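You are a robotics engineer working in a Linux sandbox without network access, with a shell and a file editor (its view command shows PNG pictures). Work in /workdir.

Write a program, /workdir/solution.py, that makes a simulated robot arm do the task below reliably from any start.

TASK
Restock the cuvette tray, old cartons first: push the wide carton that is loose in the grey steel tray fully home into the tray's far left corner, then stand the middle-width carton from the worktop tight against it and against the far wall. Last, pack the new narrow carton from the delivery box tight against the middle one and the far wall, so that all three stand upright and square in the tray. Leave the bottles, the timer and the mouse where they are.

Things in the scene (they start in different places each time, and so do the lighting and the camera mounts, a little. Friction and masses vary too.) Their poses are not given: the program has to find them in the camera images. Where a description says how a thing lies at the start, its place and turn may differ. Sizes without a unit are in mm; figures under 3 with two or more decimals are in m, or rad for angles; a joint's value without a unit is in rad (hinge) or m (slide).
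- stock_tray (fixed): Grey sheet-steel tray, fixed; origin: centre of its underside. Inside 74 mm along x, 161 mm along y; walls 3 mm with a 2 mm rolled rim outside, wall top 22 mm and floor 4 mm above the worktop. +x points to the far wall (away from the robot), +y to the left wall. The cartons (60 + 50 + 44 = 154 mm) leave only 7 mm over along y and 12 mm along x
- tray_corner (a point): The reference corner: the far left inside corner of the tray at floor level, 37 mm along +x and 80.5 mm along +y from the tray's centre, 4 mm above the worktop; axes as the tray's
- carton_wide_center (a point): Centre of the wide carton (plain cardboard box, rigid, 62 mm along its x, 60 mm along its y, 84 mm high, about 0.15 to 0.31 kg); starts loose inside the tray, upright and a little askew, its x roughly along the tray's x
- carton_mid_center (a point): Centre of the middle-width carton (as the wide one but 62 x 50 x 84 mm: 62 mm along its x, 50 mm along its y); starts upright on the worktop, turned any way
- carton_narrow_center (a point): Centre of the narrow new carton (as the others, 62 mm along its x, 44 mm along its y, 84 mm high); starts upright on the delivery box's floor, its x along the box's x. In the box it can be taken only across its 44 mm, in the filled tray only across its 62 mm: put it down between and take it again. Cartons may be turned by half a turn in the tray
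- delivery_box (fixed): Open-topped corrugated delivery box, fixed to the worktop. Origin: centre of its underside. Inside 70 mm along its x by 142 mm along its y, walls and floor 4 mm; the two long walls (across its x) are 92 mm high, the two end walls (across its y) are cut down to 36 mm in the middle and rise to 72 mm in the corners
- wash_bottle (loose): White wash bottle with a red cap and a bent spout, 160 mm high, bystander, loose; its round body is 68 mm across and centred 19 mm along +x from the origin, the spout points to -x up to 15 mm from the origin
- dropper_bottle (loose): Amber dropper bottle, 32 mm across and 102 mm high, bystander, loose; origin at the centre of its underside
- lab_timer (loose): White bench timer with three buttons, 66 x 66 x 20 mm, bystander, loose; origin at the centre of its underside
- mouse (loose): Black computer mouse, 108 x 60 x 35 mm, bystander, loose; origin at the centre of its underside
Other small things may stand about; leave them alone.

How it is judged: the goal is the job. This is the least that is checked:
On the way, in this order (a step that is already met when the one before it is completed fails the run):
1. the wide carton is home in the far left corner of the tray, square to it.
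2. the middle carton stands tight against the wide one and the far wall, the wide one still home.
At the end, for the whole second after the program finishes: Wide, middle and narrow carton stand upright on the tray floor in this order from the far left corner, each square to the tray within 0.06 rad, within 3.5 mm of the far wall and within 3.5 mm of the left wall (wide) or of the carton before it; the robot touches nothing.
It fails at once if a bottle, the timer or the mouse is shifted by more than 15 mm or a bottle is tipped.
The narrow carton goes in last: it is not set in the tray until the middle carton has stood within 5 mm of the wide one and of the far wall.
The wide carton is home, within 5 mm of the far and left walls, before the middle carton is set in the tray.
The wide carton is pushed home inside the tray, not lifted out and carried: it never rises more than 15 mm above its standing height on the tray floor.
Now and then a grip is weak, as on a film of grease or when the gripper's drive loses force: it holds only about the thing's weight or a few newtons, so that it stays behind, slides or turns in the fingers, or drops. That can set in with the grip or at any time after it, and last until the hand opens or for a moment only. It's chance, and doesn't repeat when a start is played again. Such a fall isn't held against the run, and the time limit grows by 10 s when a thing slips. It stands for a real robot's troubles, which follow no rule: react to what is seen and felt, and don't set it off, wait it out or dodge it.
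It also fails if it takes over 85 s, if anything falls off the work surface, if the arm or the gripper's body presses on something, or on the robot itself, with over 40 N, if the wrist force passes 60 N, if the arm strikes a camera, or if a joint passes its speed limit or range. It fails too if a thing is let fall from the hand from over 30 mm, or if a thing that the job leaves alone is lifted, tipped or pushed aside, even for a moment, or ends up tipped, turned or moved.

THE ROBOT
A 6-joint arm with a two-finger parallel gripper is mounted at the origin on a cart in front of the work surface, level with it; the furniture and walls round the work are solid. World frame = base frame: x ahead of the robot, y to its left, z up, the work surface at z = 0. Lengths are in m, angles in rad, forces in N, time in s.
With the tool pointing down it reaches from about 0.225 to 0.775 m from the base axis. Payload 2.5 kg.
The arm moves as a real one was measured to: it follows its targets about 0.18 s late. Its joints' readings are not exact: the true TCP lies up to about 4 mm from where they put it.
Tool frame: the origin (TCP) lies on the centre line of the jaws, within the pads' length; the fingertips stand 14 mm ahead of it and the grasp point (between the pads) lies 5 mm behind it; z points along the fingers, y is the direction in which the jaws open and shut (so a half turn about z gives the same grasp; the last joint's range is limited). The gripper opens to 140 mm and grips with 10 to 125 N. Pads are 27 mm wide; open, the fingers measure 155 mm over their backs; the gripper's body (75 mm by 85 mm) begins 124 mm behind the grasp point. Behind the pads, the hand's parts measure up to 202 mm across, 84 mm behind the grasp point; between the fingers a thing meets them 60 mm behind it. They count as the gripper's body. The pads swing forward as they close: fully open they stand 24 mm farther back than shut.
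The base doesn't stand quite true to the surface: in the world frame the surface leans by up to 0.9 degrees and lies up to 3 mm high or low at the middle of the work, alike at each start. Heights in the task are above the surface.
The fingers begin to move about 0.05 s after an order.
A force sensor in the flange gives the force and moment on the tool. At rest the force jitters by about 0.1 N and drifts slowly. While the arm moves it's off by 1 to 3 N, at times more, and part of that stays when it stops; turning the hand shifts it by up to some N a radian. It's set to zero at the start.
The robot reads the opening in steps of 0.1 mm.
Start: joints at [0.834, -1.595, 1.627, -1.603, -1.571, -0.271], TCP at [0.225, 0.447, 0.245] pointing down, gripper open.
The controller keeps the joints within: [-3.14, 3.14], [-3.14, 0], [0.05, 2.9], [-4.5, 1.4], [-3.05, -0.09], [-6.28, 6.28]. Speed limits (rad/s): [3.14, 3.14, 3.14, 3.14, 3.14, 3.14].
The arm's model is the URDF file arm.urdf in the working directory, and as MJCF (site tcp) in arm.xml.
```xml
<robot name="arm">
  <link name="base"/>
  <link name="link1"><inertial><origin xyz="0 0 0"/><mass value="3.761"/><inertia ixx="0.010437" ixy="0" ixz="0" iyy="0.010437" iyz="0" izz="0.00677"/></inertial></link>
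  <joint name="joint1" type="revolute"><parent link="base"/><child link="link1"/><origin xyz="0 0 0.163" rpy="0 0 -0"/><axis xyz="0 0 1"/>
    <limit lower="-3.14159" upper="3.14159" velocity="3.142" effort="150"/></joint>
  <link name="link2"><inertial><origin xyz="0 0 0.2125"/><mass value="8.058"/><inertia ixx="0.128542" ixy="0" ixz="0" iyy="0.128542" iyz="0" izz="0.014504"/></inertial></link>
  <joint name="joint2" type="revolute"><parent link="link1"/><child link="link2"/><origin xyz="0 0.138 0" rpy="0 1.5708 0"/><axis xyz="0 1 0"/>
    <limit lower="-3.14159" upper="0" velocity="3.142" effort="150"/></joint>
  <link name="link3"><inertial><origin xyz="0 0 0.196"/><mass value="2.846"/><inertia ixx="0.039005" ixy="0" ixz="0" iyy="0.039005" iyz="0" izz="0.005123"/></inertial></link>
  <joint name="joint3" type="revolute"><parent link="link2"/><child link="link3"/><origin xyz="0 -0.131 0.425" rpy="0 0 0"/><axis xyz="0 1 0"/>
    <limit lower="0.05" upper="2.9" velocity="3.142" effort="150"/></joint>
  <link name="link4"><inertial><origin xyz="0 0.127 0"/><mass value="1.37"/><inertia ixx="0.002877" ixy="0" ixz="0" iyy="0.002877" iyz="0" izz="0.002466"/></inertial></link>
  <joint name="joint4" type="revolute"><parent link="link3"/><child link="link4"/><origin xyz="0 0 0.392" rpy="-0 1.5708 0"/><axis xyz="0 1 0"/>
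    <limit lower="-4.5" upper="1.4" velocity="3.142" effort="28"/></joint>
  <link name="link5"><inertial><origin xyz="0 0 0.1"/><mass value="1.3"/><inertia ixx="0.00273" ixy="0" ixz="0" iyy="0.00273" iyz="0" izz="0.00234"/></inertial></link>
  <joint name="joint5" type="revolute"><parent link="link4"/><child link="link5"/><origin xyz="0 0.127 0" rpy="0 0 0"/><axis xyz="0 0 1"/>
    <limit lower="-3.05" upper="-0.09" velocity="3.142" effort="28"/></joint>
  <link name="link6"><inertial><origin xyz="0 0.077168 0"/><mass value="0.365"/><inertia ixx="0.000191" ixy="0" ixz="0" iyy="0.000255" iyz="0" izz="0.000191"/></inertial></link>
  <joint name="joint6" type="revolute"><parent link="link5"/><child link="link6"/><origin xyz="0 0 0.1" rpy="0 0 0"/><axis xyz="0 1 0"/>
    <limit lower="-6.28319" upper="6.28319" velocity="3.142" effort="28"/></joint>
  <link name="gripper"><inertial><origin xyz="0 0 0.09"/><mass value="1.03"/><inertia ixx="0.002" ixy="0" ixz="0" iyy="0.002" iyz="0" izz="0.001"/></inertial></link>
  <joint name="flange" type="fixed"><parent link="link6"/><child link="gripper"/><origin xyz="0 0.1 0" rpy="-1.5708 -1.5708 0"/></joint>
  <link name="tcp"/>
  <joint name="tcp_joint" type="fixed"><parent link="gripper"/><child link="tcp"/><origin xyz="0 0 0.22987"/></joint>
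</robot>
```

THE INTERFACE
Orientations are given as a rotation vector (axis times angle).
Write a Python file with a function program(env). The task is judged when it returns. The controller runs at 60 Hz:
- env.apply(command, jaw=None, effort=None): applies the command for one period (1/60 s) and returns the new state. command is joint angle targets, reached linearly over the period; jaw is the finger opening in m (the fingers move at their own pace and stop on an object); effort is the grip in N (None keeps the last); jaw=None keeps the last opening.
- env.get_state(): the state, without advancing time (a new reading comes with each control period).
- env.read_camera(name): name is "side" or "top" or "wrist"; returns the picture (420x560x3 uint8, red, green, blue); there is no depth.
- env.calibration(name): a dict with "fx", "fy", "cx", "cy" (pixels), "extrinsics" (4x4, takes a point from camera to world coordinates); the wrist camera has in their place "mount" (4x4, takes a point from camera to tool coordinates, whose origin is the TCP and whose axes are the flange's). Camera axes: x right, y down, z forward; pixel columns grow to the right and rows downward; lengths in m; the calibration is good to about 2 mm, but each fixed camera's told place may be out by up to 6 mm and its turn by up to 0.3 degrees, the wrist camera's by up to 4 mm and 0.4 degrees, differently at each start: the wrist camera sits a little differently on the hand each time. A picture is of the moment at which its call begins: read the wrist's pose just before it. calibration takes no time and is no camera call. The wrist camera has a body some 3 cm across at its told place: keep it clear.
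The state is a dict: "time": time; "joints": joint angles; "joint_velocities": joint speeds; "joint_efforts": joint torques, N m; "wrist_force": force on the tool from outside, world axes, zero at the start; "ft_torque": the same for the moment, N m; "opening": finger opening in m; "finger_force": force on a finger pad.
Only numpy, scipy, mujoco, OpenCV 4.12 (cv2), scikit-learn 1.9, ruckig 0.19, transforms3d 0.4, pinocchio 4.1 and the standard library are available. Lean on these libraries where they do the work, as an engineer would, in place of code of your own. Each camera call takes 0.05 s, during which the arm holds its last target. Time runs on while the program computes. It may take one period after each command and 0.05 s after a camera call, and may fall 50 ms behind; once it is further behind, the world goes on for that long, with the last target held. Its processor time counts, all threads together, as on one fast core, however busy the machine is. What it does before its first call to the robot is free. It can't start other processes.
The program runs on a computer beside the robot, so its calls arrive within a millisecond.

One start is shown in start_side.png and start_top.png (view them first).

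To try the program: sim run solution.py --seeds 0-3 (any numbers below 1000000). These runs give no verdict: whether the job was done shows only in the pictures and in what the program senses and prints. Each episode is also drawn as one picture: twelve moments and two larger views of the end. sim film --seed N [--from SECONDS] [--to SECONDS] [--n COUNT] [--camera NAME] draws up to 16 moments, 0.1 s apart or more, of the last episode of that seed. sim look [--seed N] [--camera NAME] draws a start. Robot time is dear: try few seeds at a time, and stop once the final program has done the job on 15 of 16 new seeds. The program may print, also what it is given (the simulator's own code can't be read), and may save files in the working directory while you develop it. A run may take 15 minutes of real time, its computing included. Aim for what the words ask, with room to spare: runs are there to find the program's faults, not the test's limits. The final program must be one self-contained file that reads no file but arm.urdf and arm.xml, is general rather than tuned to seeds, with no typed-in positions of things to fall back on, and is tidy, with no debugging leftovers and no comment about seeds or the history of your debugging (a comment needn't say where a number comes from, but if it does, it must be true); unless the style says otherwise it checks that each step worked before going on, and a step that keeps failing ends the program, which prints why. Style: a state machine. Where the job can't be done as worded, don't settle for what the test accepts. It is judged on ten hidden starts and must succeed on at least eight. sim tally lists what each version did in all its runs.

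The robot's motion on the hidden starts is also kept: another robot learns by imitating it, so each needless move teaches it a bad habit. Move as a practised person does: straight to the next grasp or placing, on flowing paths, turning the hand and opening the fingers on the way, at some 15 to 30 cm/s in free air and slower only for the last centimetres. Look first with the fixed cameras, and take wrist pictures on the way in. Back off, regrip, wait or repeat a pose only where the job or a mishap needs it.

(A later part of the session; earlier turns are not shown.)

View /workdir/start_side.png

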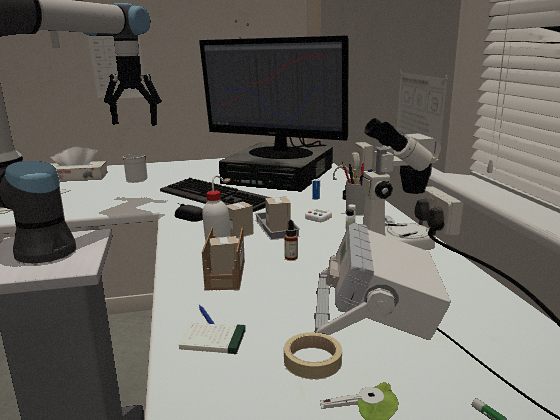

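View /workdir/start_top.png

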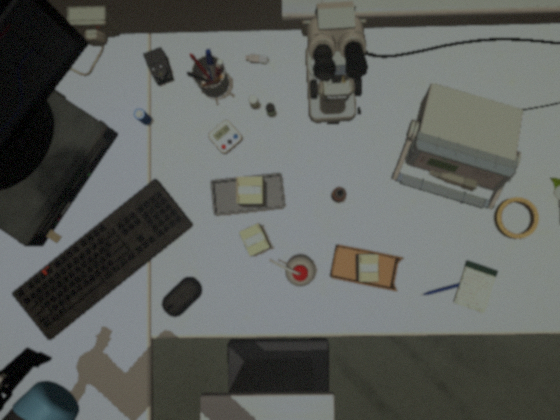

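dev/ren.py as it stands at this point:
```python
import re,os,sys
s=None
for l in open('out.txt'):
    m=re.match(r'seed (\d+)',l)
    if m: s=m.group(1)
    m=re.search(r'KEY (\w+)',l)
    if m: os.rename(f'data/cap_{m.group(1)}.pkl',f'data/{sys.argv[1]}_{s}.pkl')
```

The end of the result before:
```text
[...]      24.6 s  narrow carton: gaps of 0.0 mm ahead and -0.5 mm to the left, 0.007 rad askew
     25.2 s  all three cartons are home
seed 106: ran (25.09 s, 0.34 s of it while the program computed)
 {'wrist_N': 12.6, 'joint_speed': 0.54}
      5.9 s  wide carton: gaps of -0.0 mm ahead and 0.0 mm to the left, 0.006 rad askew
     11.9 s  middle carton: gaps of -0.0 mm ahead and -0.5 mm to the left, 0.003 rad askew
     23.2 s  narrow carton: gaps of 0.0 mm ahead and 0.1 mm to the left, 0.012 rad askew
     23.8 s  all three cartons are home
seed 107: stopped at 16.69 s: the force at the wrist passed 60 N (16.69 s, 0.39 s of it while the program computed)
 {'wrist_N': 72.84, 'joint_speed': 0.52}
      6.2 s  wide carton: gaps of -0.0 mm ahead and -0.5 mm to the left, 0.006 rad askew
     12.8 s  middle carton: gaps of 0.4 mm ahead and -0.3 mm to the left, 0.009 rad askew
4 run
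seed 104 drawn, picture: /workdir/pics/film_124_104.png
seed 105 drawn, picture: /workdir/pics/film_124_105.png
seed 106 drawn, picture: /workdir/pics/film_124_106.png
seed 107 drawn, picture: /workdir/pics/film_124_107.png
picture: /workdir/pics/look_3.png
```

```bash
cd /workdir && sed -n '/seed 107: /,$p' out.txt; sim film --seed 107 --from 15.2 --to 16.7 --n 16 --camera wrist
```

View /workdir/pics/film_124_107.png

```text
seed 107: stopped at 16.69 s: the force at the wrist passed 60 N (16.69 s, 0.39 s of it while the program computed)
  peaks (forces smoothed over 0.04 s; joint_speed as a share of its limit): {'wrist_N': 72.84, 'joint_speed': 0.52}
  printed:
      0.0 s  survey
      0.0 s  approach_tray
      3.2 s  push
      5.7 s  check
      6.2 s  wide carton: gaps of -0.0 mm ahead and -0.5 mm to the left, 0.006 rad askew
      6.2 s  fetch
      8.1 s  grasp
      9.2 s  carry
     11.6 s  seat
     12.4 s  check
     12.8 s  middle carton: gaps of 0.4 mm ahead and -0.3 mm to the left, 0.009 rad askew
     12.8 s  fetch
     15.8 s  grasp
seed 104 drawn, picture: /workdir/pics/film_124_104.png
seed 105 drawn, picture: /workdir/pics/film_124_105.png
seed 106 drawn, picture: /workdir/pics/film_124_106.png
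seed 107 drawn, picture: /workdir/pics/film_124_107.png
4 run
picture: /workdir/pics/part_4_107.png
```

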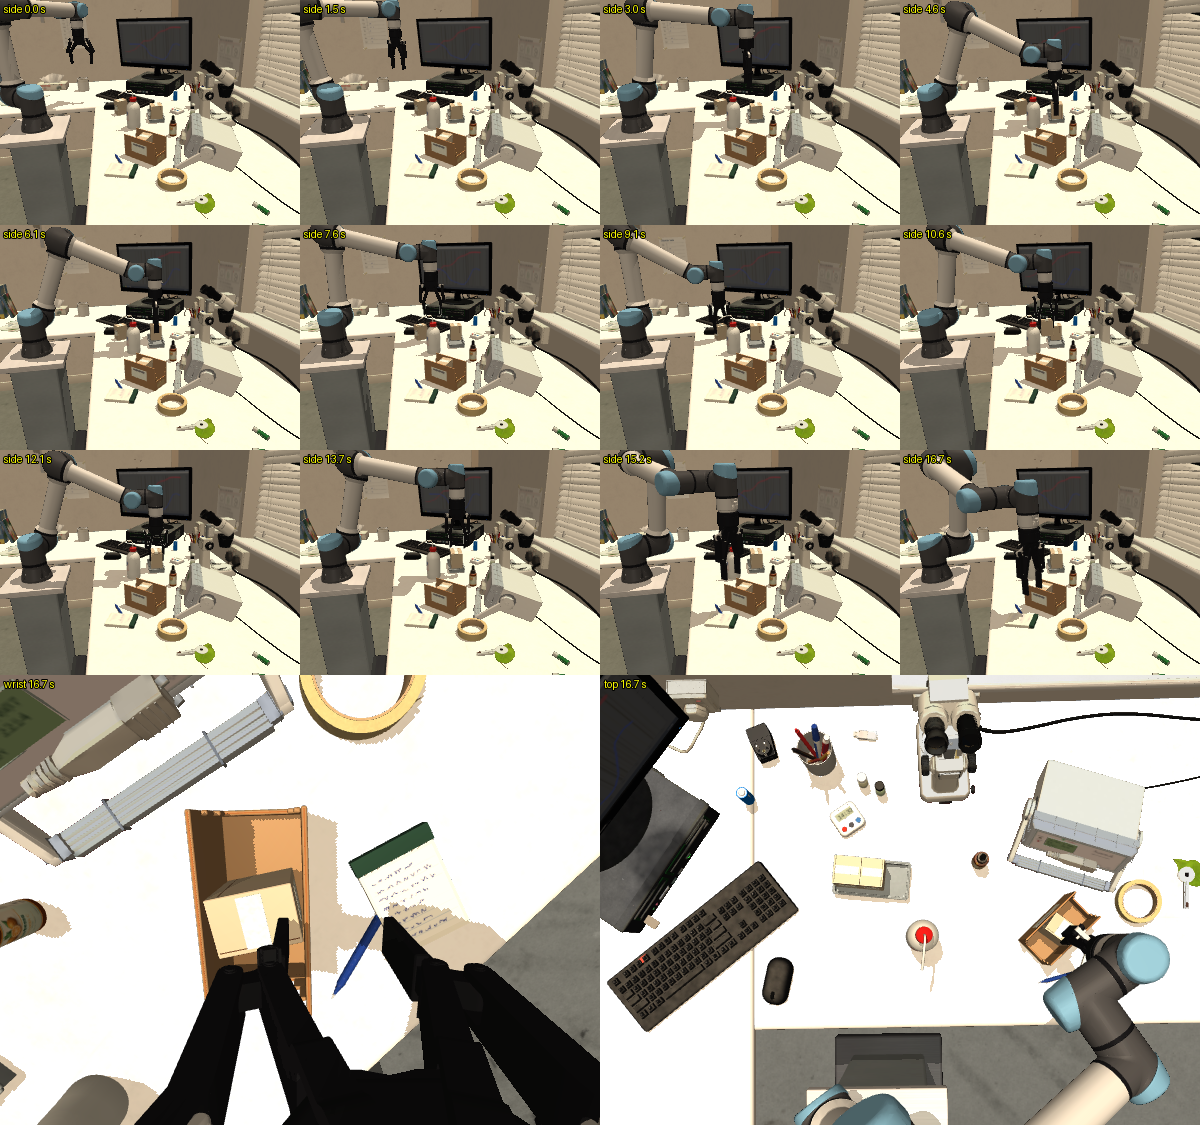

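```bash
cd /workdir && ls dev; cat dev/tv.py; cat dev/cap*.py 2>/dev/null | head -30
```

View /workdir/pics/part_4_107.png

```text
ba.py
build.sh
cap.py
drop.sh
e1.py
e2.py
ed.py
feat.py
fing.py
go.sh
hook.py
kin.py
mont.py
mont2.py
pics.py
ren.py
run.py
short.sh
slip.py
tm.py
tm2.py
tm3.py
tr.py
trace.py
ts.py
tt.py
tv.py
tw.py
tw2.py
import pickle,sys,time
exec(open('src/a_head.py').read()+open('src/b_vision.py').read())
ims=[];ALL={}
for s in range(int(sys.argv[1]),int(sys.argv[2])):
    d=pickle.load(open(f'data/start_{s}.pkl','rb')); t=time.process_time()
    v=View(d['top'],d['cal_top'],BASE_TO_BENCH@d['cal_top']['extrinsics']); o=Overview(v); db=[]
    wash=o.find_wash_bottle(); box=o.find_box(); tray=o.find_tray(box)
    free=~(within(box,BOX_OUTSIDE+.04)|within(tray,TRAY_OUTSIDE+.04)|within(wash,[.1,.1]))
    dr=o.find_dropper(free)
    w=o.find_contained('wide',tray,.004)
    n=o.find_contained('narrow',box,.004)
    m=o.find_loose('middle',free)
    print(s,'%.2f'%(time.process_time()-t),'w',(to_local(tray,w.spot[:2])*1e3).round(),round(w.spot[2]-tray[2],2),'n',(to_local(box,n.spot[:2])*1e3).round(),round(n.spot[2]-box[2],2), 'mid-wash',round(np.linalg.norm(m.spot[:2]-wash[:2])*1e3),'mid-drop',round(np.linalg.norm(m.spot[:2]-dr[:2])*1e3),(to_local(tray,dr[:2])*1e3).round())
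    ALL[s]=dict(wash=wash,box=box,tray=tray,dr=dr,w=w.spot,n=n.spot,m=m.spot)
    K=1.6; im=cv2.resize(d['top'],None,fx=K,fy=K,interpolation=cv2.INTER_CUBIC)[:,:,::-1].copy()
    def poly(P,z,c): cv2.polylines(im,[(((v.project(at_height(P,z))+.5)*K-.5)*16).astype('i4')],True,c,1,cv2.LINE_AA,4)
    poly(corners(tray,TRAY_OUTSIDE),.02,(255,0,0)); poly(corners(box,BOX_OUTSIDE),.092,(255,0,0))
    for c in (w,n,m): poly(corners(c.spot,c.size),c.top,(0,0,255))
    poly(corners(dr,np.array([.032,.032])),.06,(0,255,0)); poly(to_bench(wash,[[0,0],[.08,0]]),.19,(0,255,0))
    im=im[150:520,240:720].copy(); cv2.putText(im,str(s),(5,20),0,0.7,(0,0,255),2); ims.append(im)
for g in range(len(ims)//16): cv2.imwrite(f'pics/m{g}.png',np.vstack([np.hstack(ims[g*16+i*4:g*16+i*4+4]) for i in range(4)]))
pickle.dump(ALL,open('data/survey.pkl','wb'))
import numpy as np, pickle, os, time, hashlib
def program(env):
    d={'state':env.get_state()}
    for n in ('top','side','wrist'):
        d[n]=env.read_camera(n); d['cal_'+n]=env.calibration(n)
    d['top2']=env.read_camera('top')
    k=hashlib.md5(d['cal_top']['extrinsics'].tobytes()).hexdigest()[:6]
    pickle.dump(d,open(f'data/cap_{k}.pkl','wb'))
    print('KEY',k)
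```

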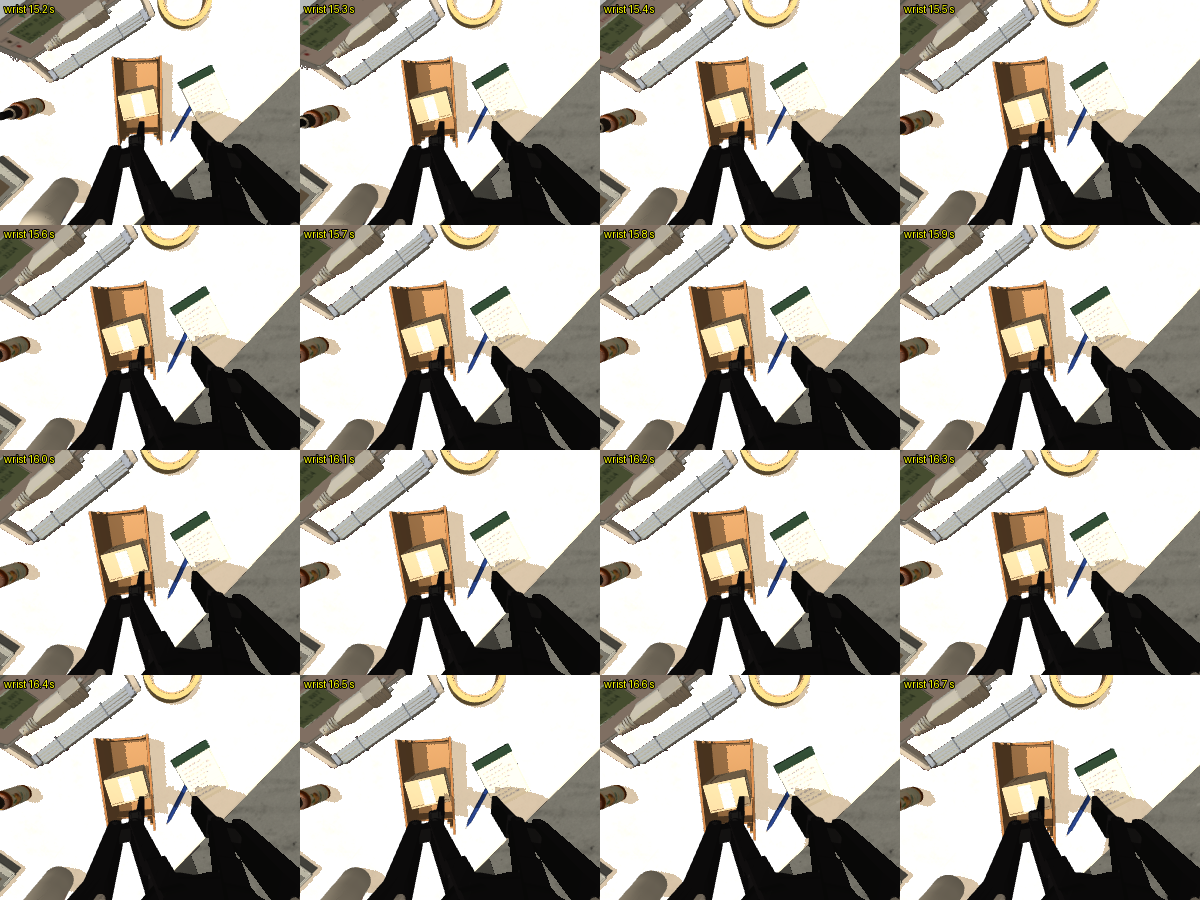

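```bash
cd /workdir && sim run dev/cap.py --seeds 107,200-262 > out.txt 2>&1; python dev/ren.py start; ls data/start_* | wc -l
python - <<'EOF'
import re
s=open('dev/tv.py').read()
s=s.replace("for s in range(int(sys.argv[1]),int(sys.argv[2])):","for s in eval(sys.argv[1]):")
open('dev/tv.py','w').write(s)
EOF
python dev/tv.py "[107]+list(range(200,263))"
```

```text
128
107 0.39 w [ -1. -34.] 0.07 n [  3. -26.] -0.2 mid-wash 226 mid-drop 409 [  51. -237.]
200 0.39 w [  1. -29.] 0.07 n [4. 8.] 0.17 mid-wash 211 mid-drop 173 [  64. -195.]
201 0.40 w [ 1. 30.] -0.06 n [  2. -16.] 0.18 mid-wash 173 mid-drop 327 [-147.  180.]
202 0.42 w [ -0. -14.] 0.08 n [ 2. -6.] 0.2 mid-wash 275 mid-drop 254 [-134.  -50.]
203 0.38 w [ 0. 24.] 0.04 n [1. 9.] 0.19 mid-wash 249 mid-drop 253 [ 101. -121.]
204 0.40 w [ -4. -30.] -0.03 n [ -4. -10.] 0.16 mid-wash 392 mid-drop 281 [-161.  -83.]
205 0.40 w [ -1. -35.] -0.09 n [ 4. 10.] 0.23 mid-wash 384 mid-drop 202 [ -65. -162.]
206 0.40 w [-1. 10.] 0.07 n [ 0. -2.] 0.2 mid-wash 227 mid-drop 315 [-76. 204.]
207 0.39 w [  2. -17.] -0.03 n [ 2. -0.] 0.15 mid-wash 154 mid-drop 307 [ -20. -135.]
208 0.37 w [ -0. -16.] -0.04 n [4. 5.] 0.17 mid-wash 325 mid-drop 239 [-228.  -18.]
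209 0.38 w [ 0. 26.] -0.04 n [-2.  9.] 0.2 mid-wash 221 mid-drop 238 [-96.  86.]
210 0.38 w [-2. -3.] -0.03 n [0. 8.] 0.15 mid-wash 223 mid-drop 235 [  82. -122.]
211 0.38 w [ 0. 27.] 0.02 n [-1.  1.] 0.14 mid-wash 225 mid-drop 270 [  86. -105.]
212 0.36 w [ -2. -37.] 0.03 n [ 2. -0.] 0.21 mid-wash 286 mid-drop 237 [  51. -270.]
213 0.38 w [ 2. -4.] 0.08 n [-1. 10.] 0.17 mid-wash 336 mid-drop 270 [  82. -107.]
214 0.38 w [ -2. -31.] 0.08 n [5. 4.] 0.18 mid-wash 199 mid-drop 278 [-145.  -93.]
215 0.39 w [1. 4.] -0.1 n [5. 1.] 0.2 mid-wash 199 mid-drop 236 [ 114. -153.]
216 0.38 w [-0. 25.] 0.02 n [4. 2.] 0.2 mid-wash 308 mid-drop 155 [  11. -210.]
217 0.38 w [ -2. -24.] -0.02 n [ 3. -2.] 0.19 mid-wash 218 mid-drop 295 [ 120. -174.]
218 0.37 w [ -1. -26.] -0.12 n [-1.  8.] 0.17 mid-wash 294 mid-drop 394 [ 111. -160.]
219 0.37 w [-1. 15.] -0.08 n [1. 7.] 0.14 mid-wash 217 mid-drop 343 [-240.  150.]
220 0.37 w [ 2. 12.] -0.04 n [  3. -12.] 0.21 mid-wash 137 mid-drop 391 [-237.   58.]
221 0.38 w [-1. 19.] -0.07 n [  2. -11.] 0.21 mid-wash 174 mid-drop 324 [-268.   62.]
222 0.38 w [  1. -39.] 0.01 n [ -0. -12.] 0.18 mid-wash 372 mid-drop 248 [-159.  -62.]
223 0.37 w [  1. -21.] -0.11 n [2. 4.] 0.16 mid-wash 234 mid-drop 399 [-95. 137.]
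224 0.39 w [2. 1.] 0.11 n [ 4. -1.] 0.14 mid-wash 130 mid-drop 233 [-104.   35.]
225 0.39 w [ 0. 21.] 0.06 n [-2. -0.] 0.15 mid-wash 331 mid-drop 191 [-138. -119.]
226 0.37 w [ -1. -37.] -0.09 n [ 3. -8.] 0.19 mid-wash 284 mid-drop 193 [-126.  -51.]
227 0.38 w [  2. -19.] 0.11 n [ 2. -8.] 0.16 mid-wash 265 mid-drop 280 [  79. -109.]
228 0.38 w [  2. -22.] 0.1 n [  1. -15.] 0.14 mid-wash 195 mid-drop 255 [-84.  98.]
229 0.40 w [ -0. -17.] -0.04 n [ 0. 10.] 0.14 mid-wash 209 mid-drop 243 [ 139. -136.]
230 0.41 w [ -1. -15.] 0.04 n [1. 4.] 0.19 mid-wash 146 mid-drop 215 [  69. -148.]
231 0.38 w [ -0. -15.] 0.05 n [  1. -10.] 0.19 mid-wash 368 mid-drop 212 [-128.  -64.]
232 0.37 w [ -0. -24.] -0.03 n [2. 2.] 0.22 mid-wash 369 mid-drop 240 [-210.  -86.]
233 0.40 w [-3.  6.] 0.08 n [  4. -14.] 0.19 mid-wash 331 mid-drop 143 [-225.  -21.]
234 0.40 w [ -0. -27.] -0.07 n [ -0. -11.] 0.13 mid-wash 147 mid-drop 219 [82. 56.]
235 0.39 w [ -2. -22.] -0.01 n [2. 2.] 0.15 mid-wash 304 mid-drop 120 [ 184. -182.]
236 0.37 w [-1. -1.] 0.02 n [ 0. -8.] 0.17 mid-wash 428 mid-drop 253 [-228.  -43.]
237 0.39 w [  1. -38.] -0.06 n [-4. -7.] 0.14 mid-wash 275 mid-drop 210 [-86.  84.]
238 0.42 w [ -2. -23.] -0.07 n [ 2. -8.] 0.18 mid-wash 301 mid-drop 373 [-180.   70.]
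239 0.41 w [  1. -24.] 0.06 n [-1. -3.] 0.19 mid-wash 158 mid-drop 357 [  -1. -210.]
240 0.41 w [ -0. -22.] 0.04 n [ -0. -10.] 0.19 mid-wash 322 mid-drop 266 [-154.  -61.]
241 0.38 w [-1. -7.] 0.01 n [6. 6.] 0.21 mid-wash 312 mid-drop 391 [ 134. -108.]
242 0.37 w [  0. -21.] 0.02 n [2. 4.] 0.14 mid-wash 280 mid-drop 301 [-175.  -48.]
243 0.37 w [ -1. -20.] 0.04 n [ 6. 12.] 0.14 mid-wash 129 mid-drop 232 [   5. -231.]
244 0.38 w [ -1. -43.] -0.11 n [-0.  6.] 0.15 mid-wash 238 mid-drop 187 [-117.  118.]
245 0.37 w [-0. -6.] -0.05 n [  4. -10.] 0.19 mid-wash 100 mid-drop 289 [ 114. -156.]
246 0.39 w [ -1. -32.] 0.04 n [ 3. -5.] 0.17 mid-wash 193 mid-drop 249 [  60. -212.]
247 0.39 w [  0. -21.] 0.06 n [4. 9.] 0.17 mid-wash 186 mid-drop 286 [-89.  12.]
248 0.37 w [  1. -21.] 0.01 n [  4. -14.] 0.18 mid-wash 298 mid-drop 350 [-77. 144.]
249 0.37 w [ 0. 24.] -0.03 n [-2. -2.] 0.17 mid-wash 275 mid-drop 89 [-153. -179.]
250 0.38 w [-2. -9.] -0.05 n [3. 4.] 0.22 mid-wash 171 mid-drop 261 [ 104. -246.]
251 0.38 w [ -1. -24.] -0.08 n [  1. -15.] 0.15 mid-wash 259 mid-drop 107 [-168. -136.]
252 0.39 w [-1. -0.] -0.11 n [  0. -12.] 0.22 mid-wash 113 mid-drop 332 [-170.  200.]
253 0.38 w [-3.  8.] -0.07 n [0. 6.] 0.21 mid-wash 229 mid-drop 216 [-156.  191.]
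254 0.38 w [-0. 20.] -0.05 n [ 2. -0.] 0.16 mid-wash 193 mid-drop 282 [ 88. -89.]
255 0.36 w [1. 2.] 0.12 n [ 0. -6.] 0.17 mid-wash 353 mid-drop 181 [-106.  -71.]
256 0.38 w [ -2. -20.] 0.1 n [ 3. 10.] 0.15 mid-wash 318 mid-drop 161 [-102. -160.]
257 0.37 w [-0. -5.] -0.04 n [ 2. -3.] 0.16 mid-wash 320 mid-drop 233 [-139.  -51.]
258 0.39 w [  0. -36.] -0.1 n [ 1. -8.] 0.19 mid-wash 229 mid-drop 311 [-50. 147.]
259 0.36 w [ 0. 17.] 0.04 n [4. 9.] 0.21 mid-wash 290 mid-drop 306 [-105.  140.]
260 0.37 w [ -0. -40.] -0.0 n [ 3. -9.] 0.21 mid-wash 210 mid-drop 368 [  -4. -175.]
261 0.37 w [ 1. 11.] 0.06 n [ 2. 11.] 0.17 mid-wash 219 mid-drop 169 [-185.   49.]
262 0.38 w [  1. -41.] -0.03 n [4. 2.] 0.21 mid-wash 314 mid-drop 334 [  92. -241.]
```

View /workdir/pics/m0.png

View /workdir/pics/m1.png

View /workdir/pics/m2.png

View /workdir/pics/m3.png

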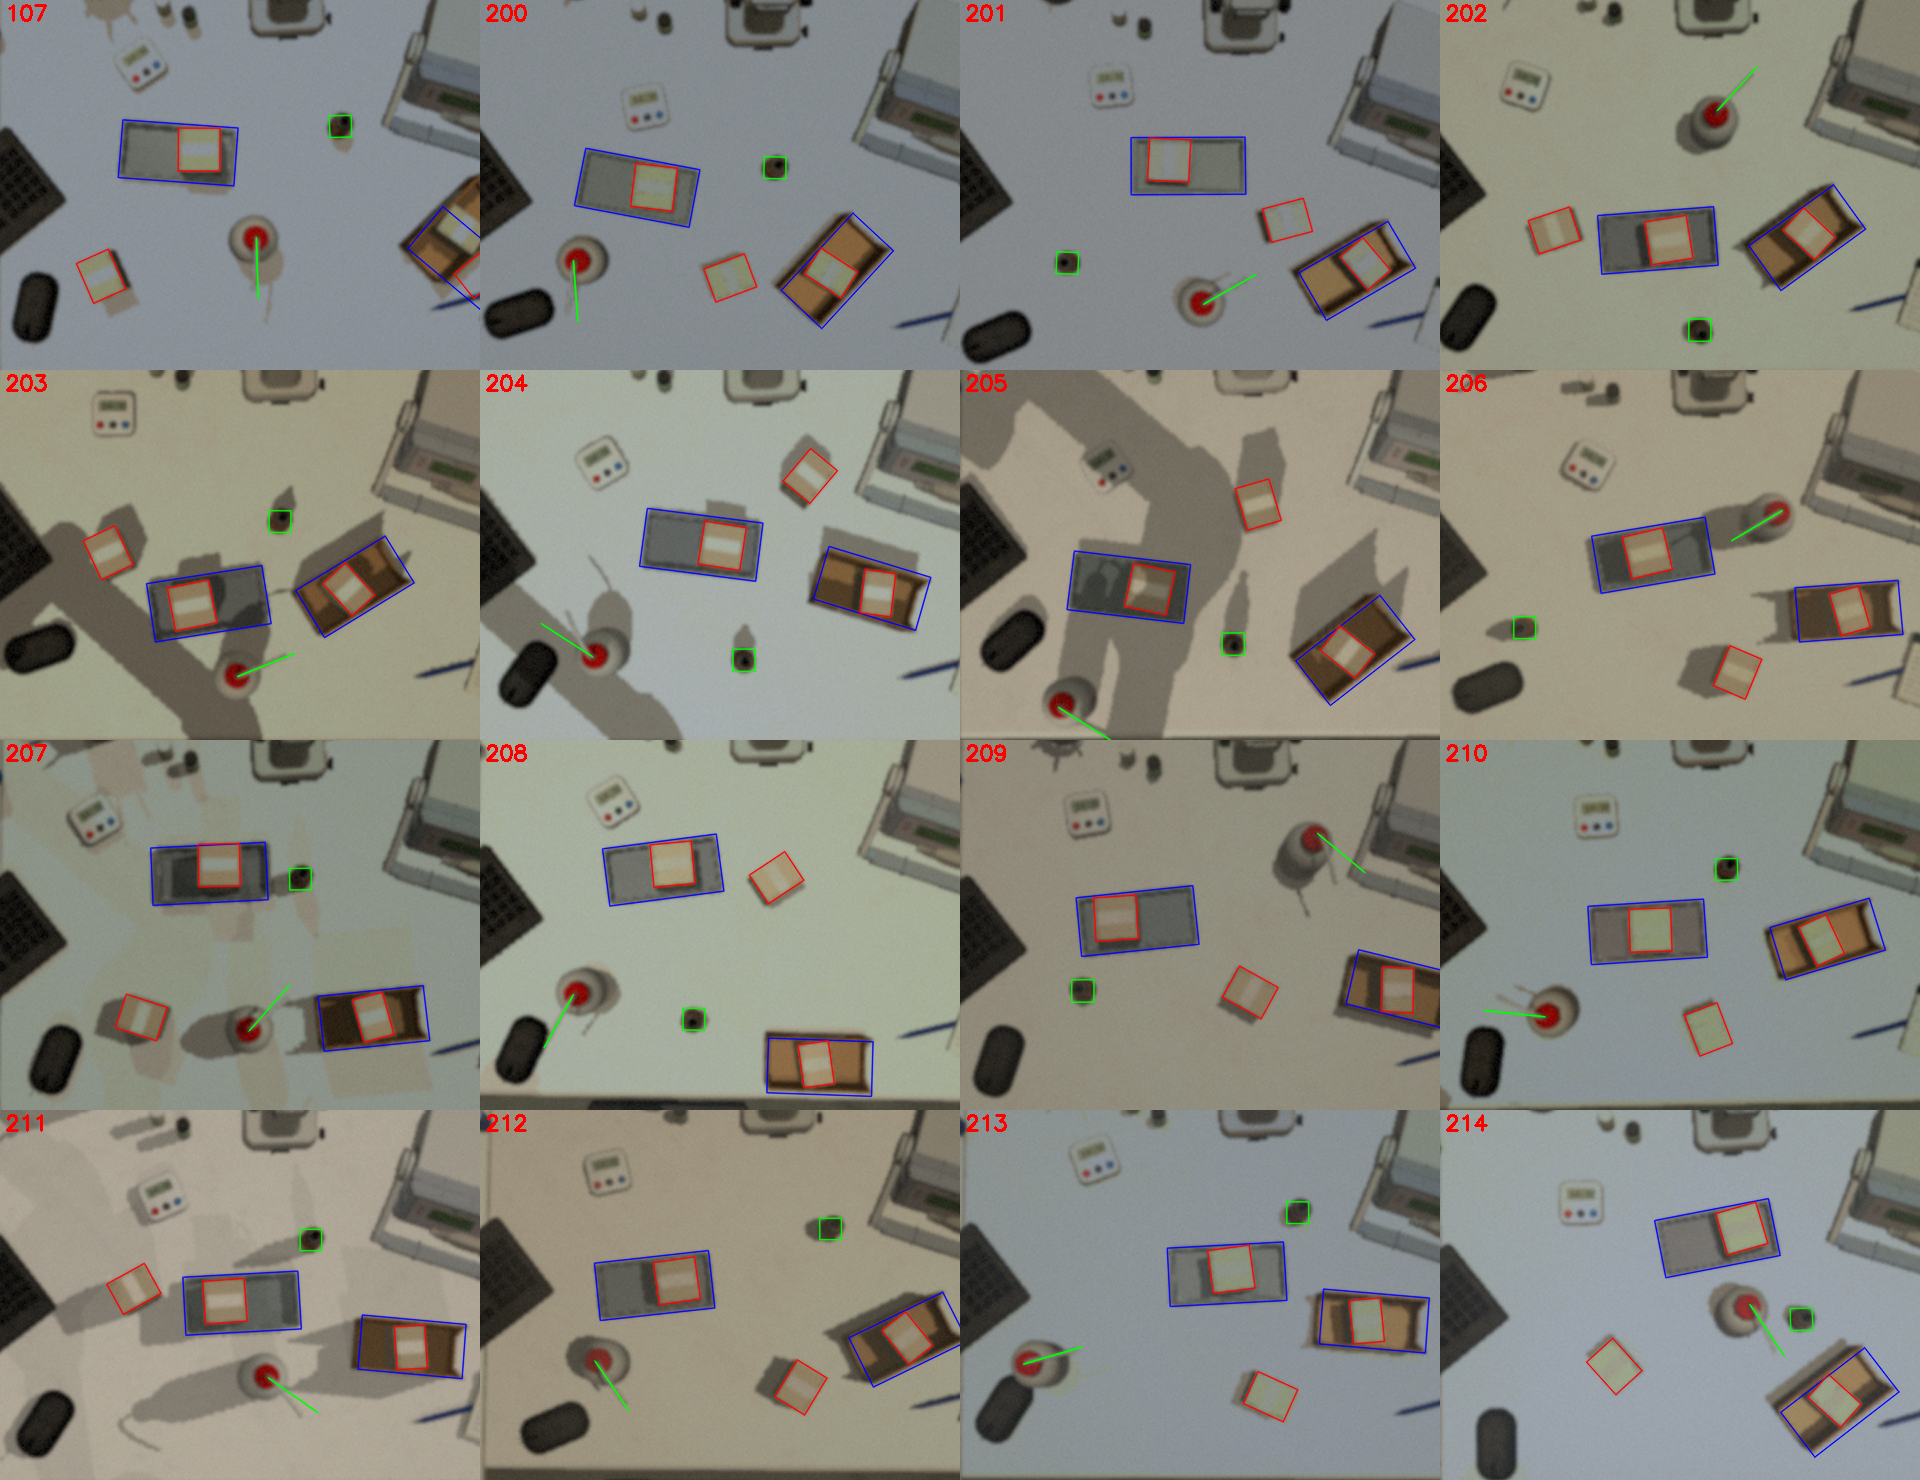

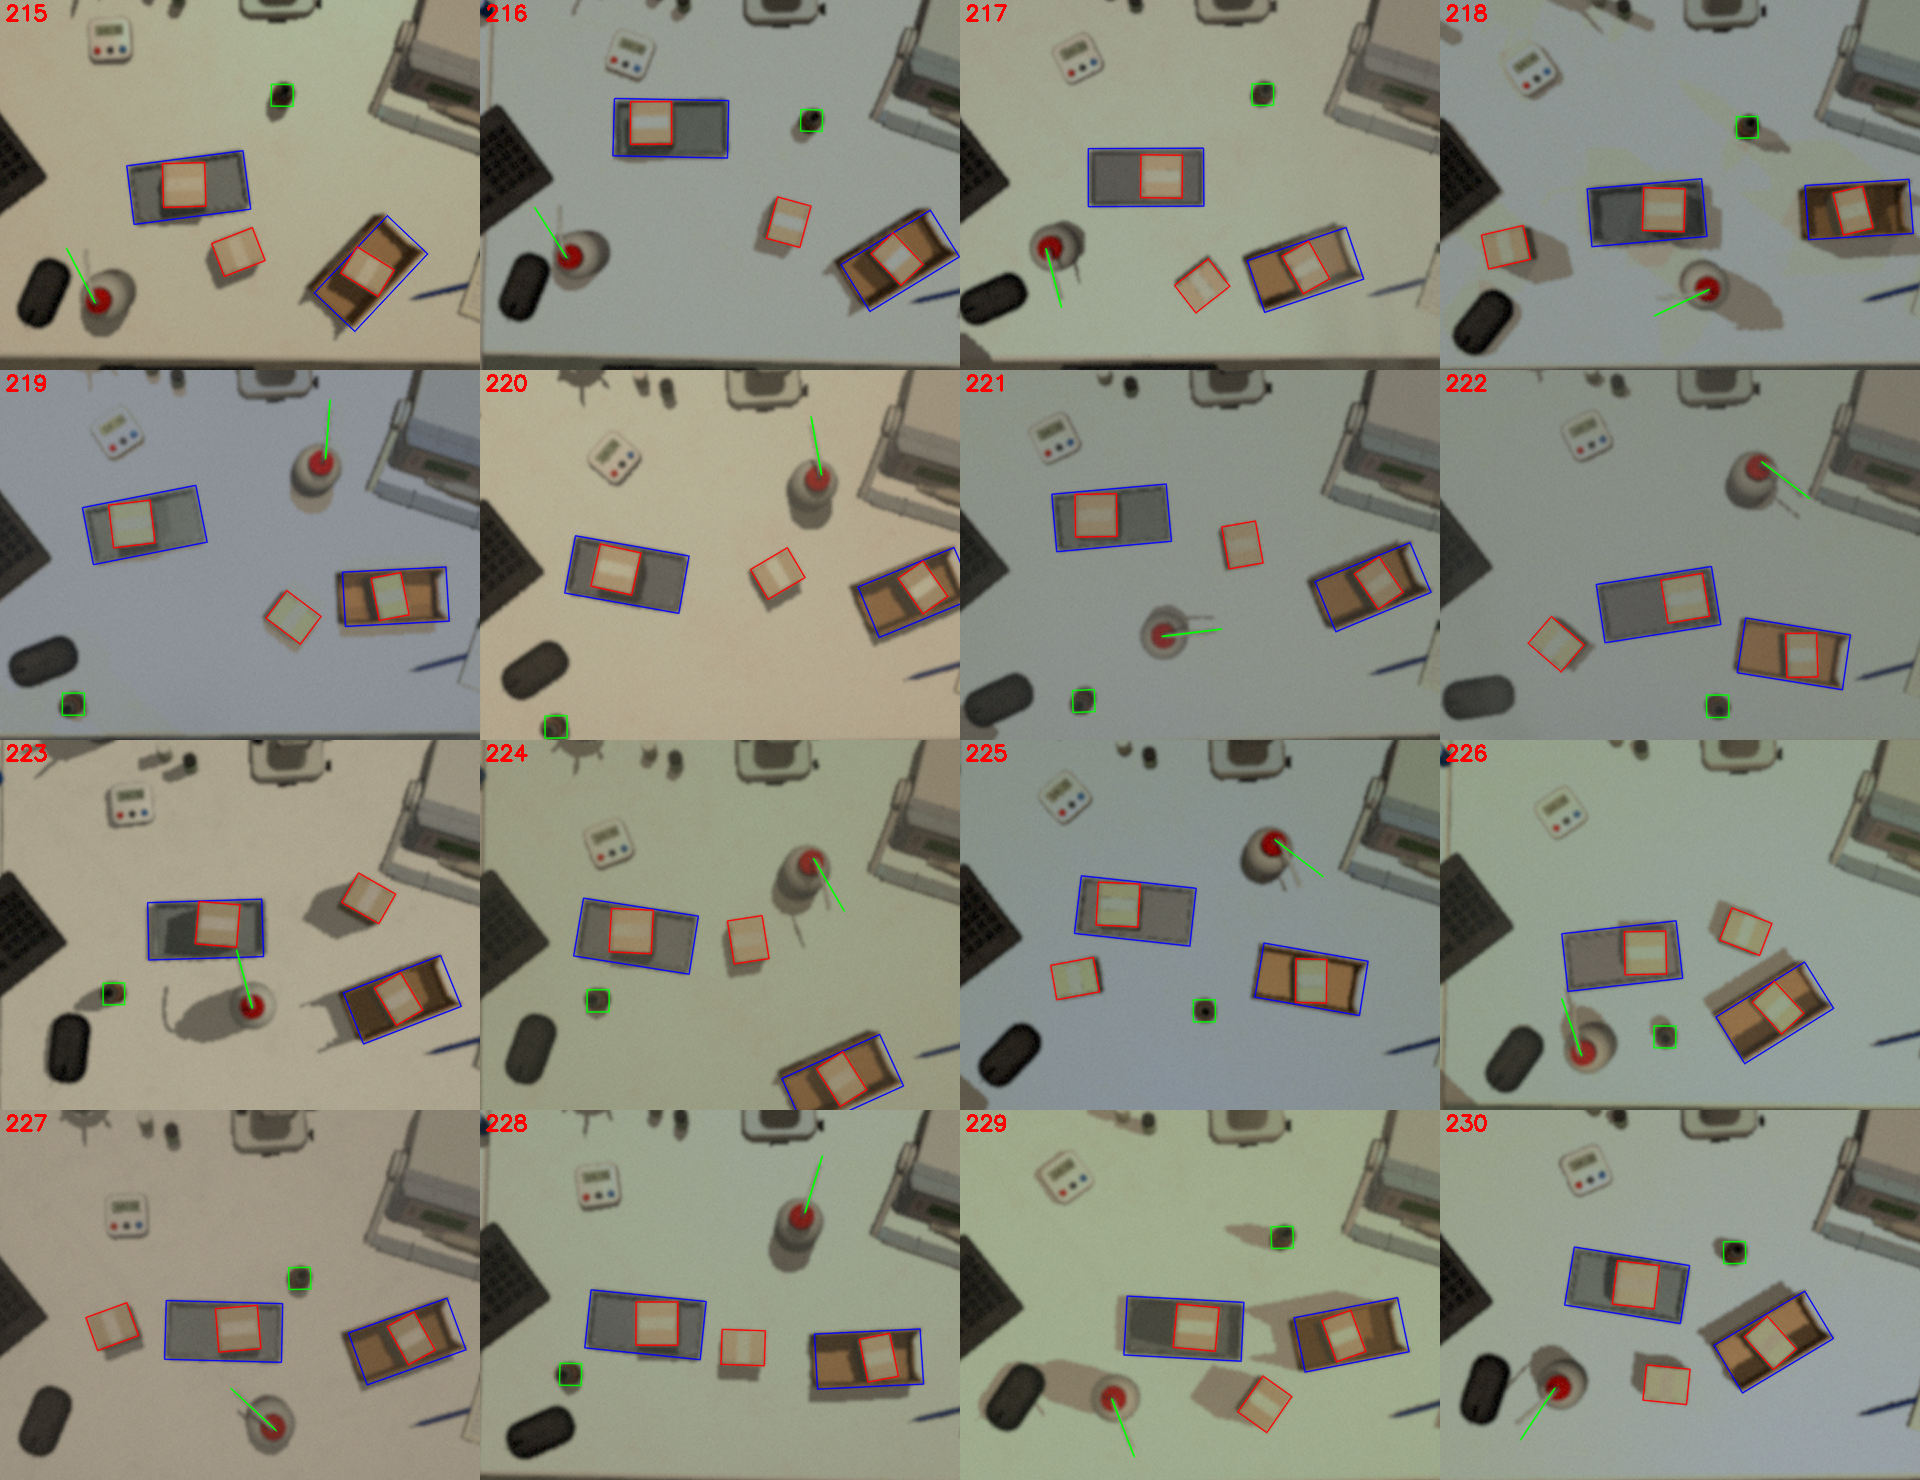

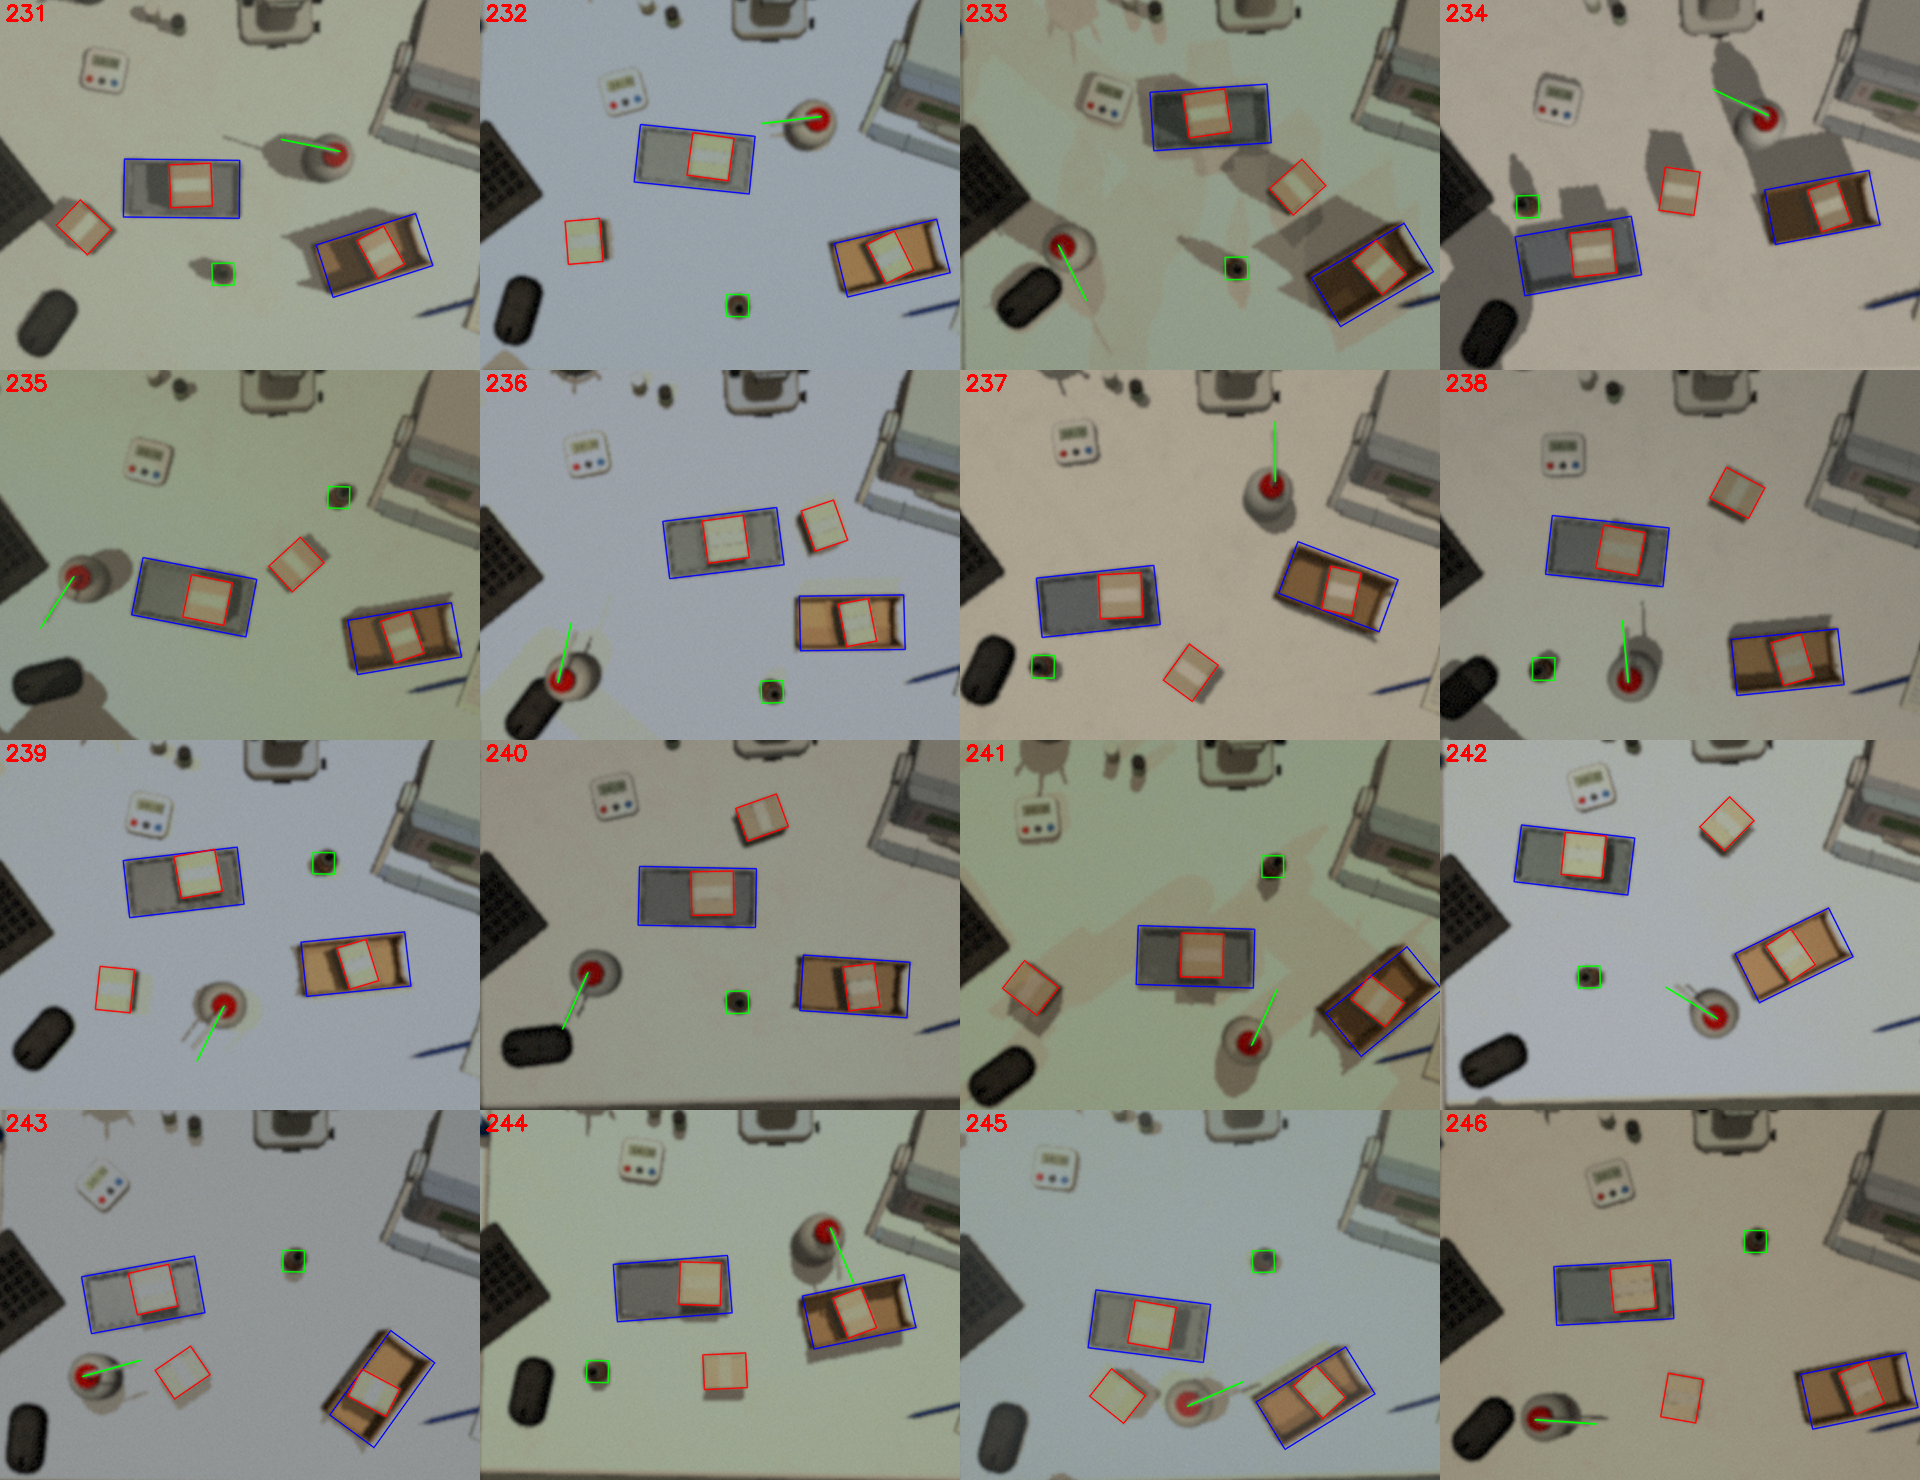

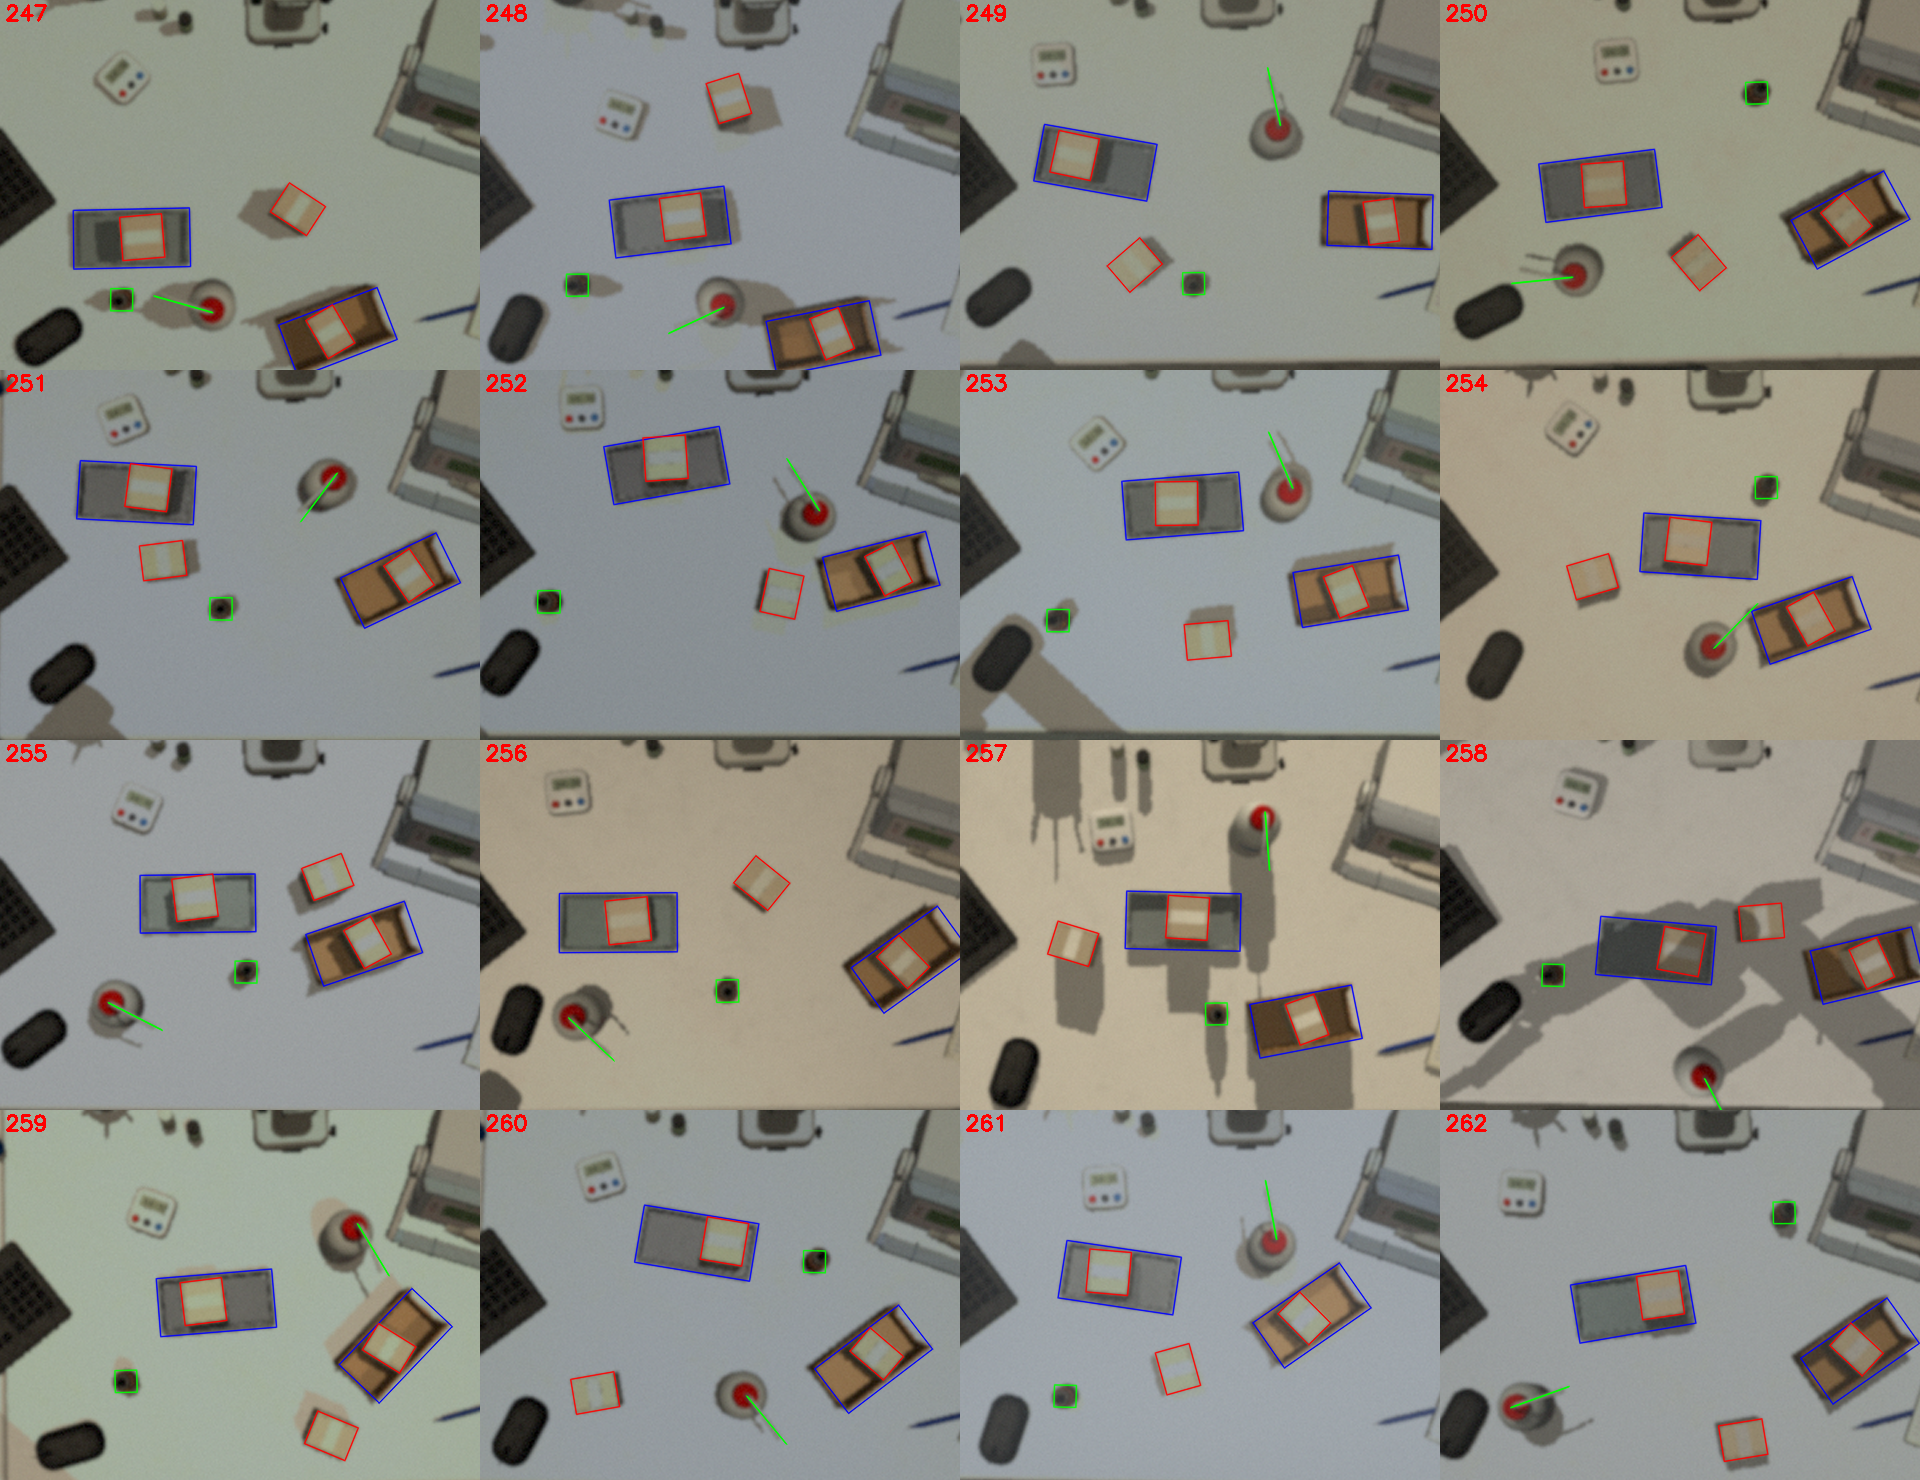

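```bash
cd /workdir && python dev/tv.py "list(range(64))+list(range(200,263))" >/dev/null; python - <<'EOF'
import pickle,numpy as np
A=pickle.load(open('data/survey.pkl','rb')); np.set_printoptions(precision=3,suppress=True)
for k in ('wash','box','tray','dr','m'):
    X=np.array([a[k] for a in A.values()]); print(k,X.min(0),X.max(0))
EOF
cp data/survey.pkl data/survey_old.pkl
```

```text
wash [ 0.35  -0.262  0.   ] [0.713 0.153 6.25 ]
box [ 0.345 -0.382 -0.362] [ 0.577 -0.18   1.025]
tray [ 0.467 -0.147 -0.206] [0.687 0.086 0.211]
dr [ 0.33  -0.262  0.   ] [0.745 0.15  0.   ]
m [ 0.366 -0.323 -1.443] [0.707 0.167 3.499]
```

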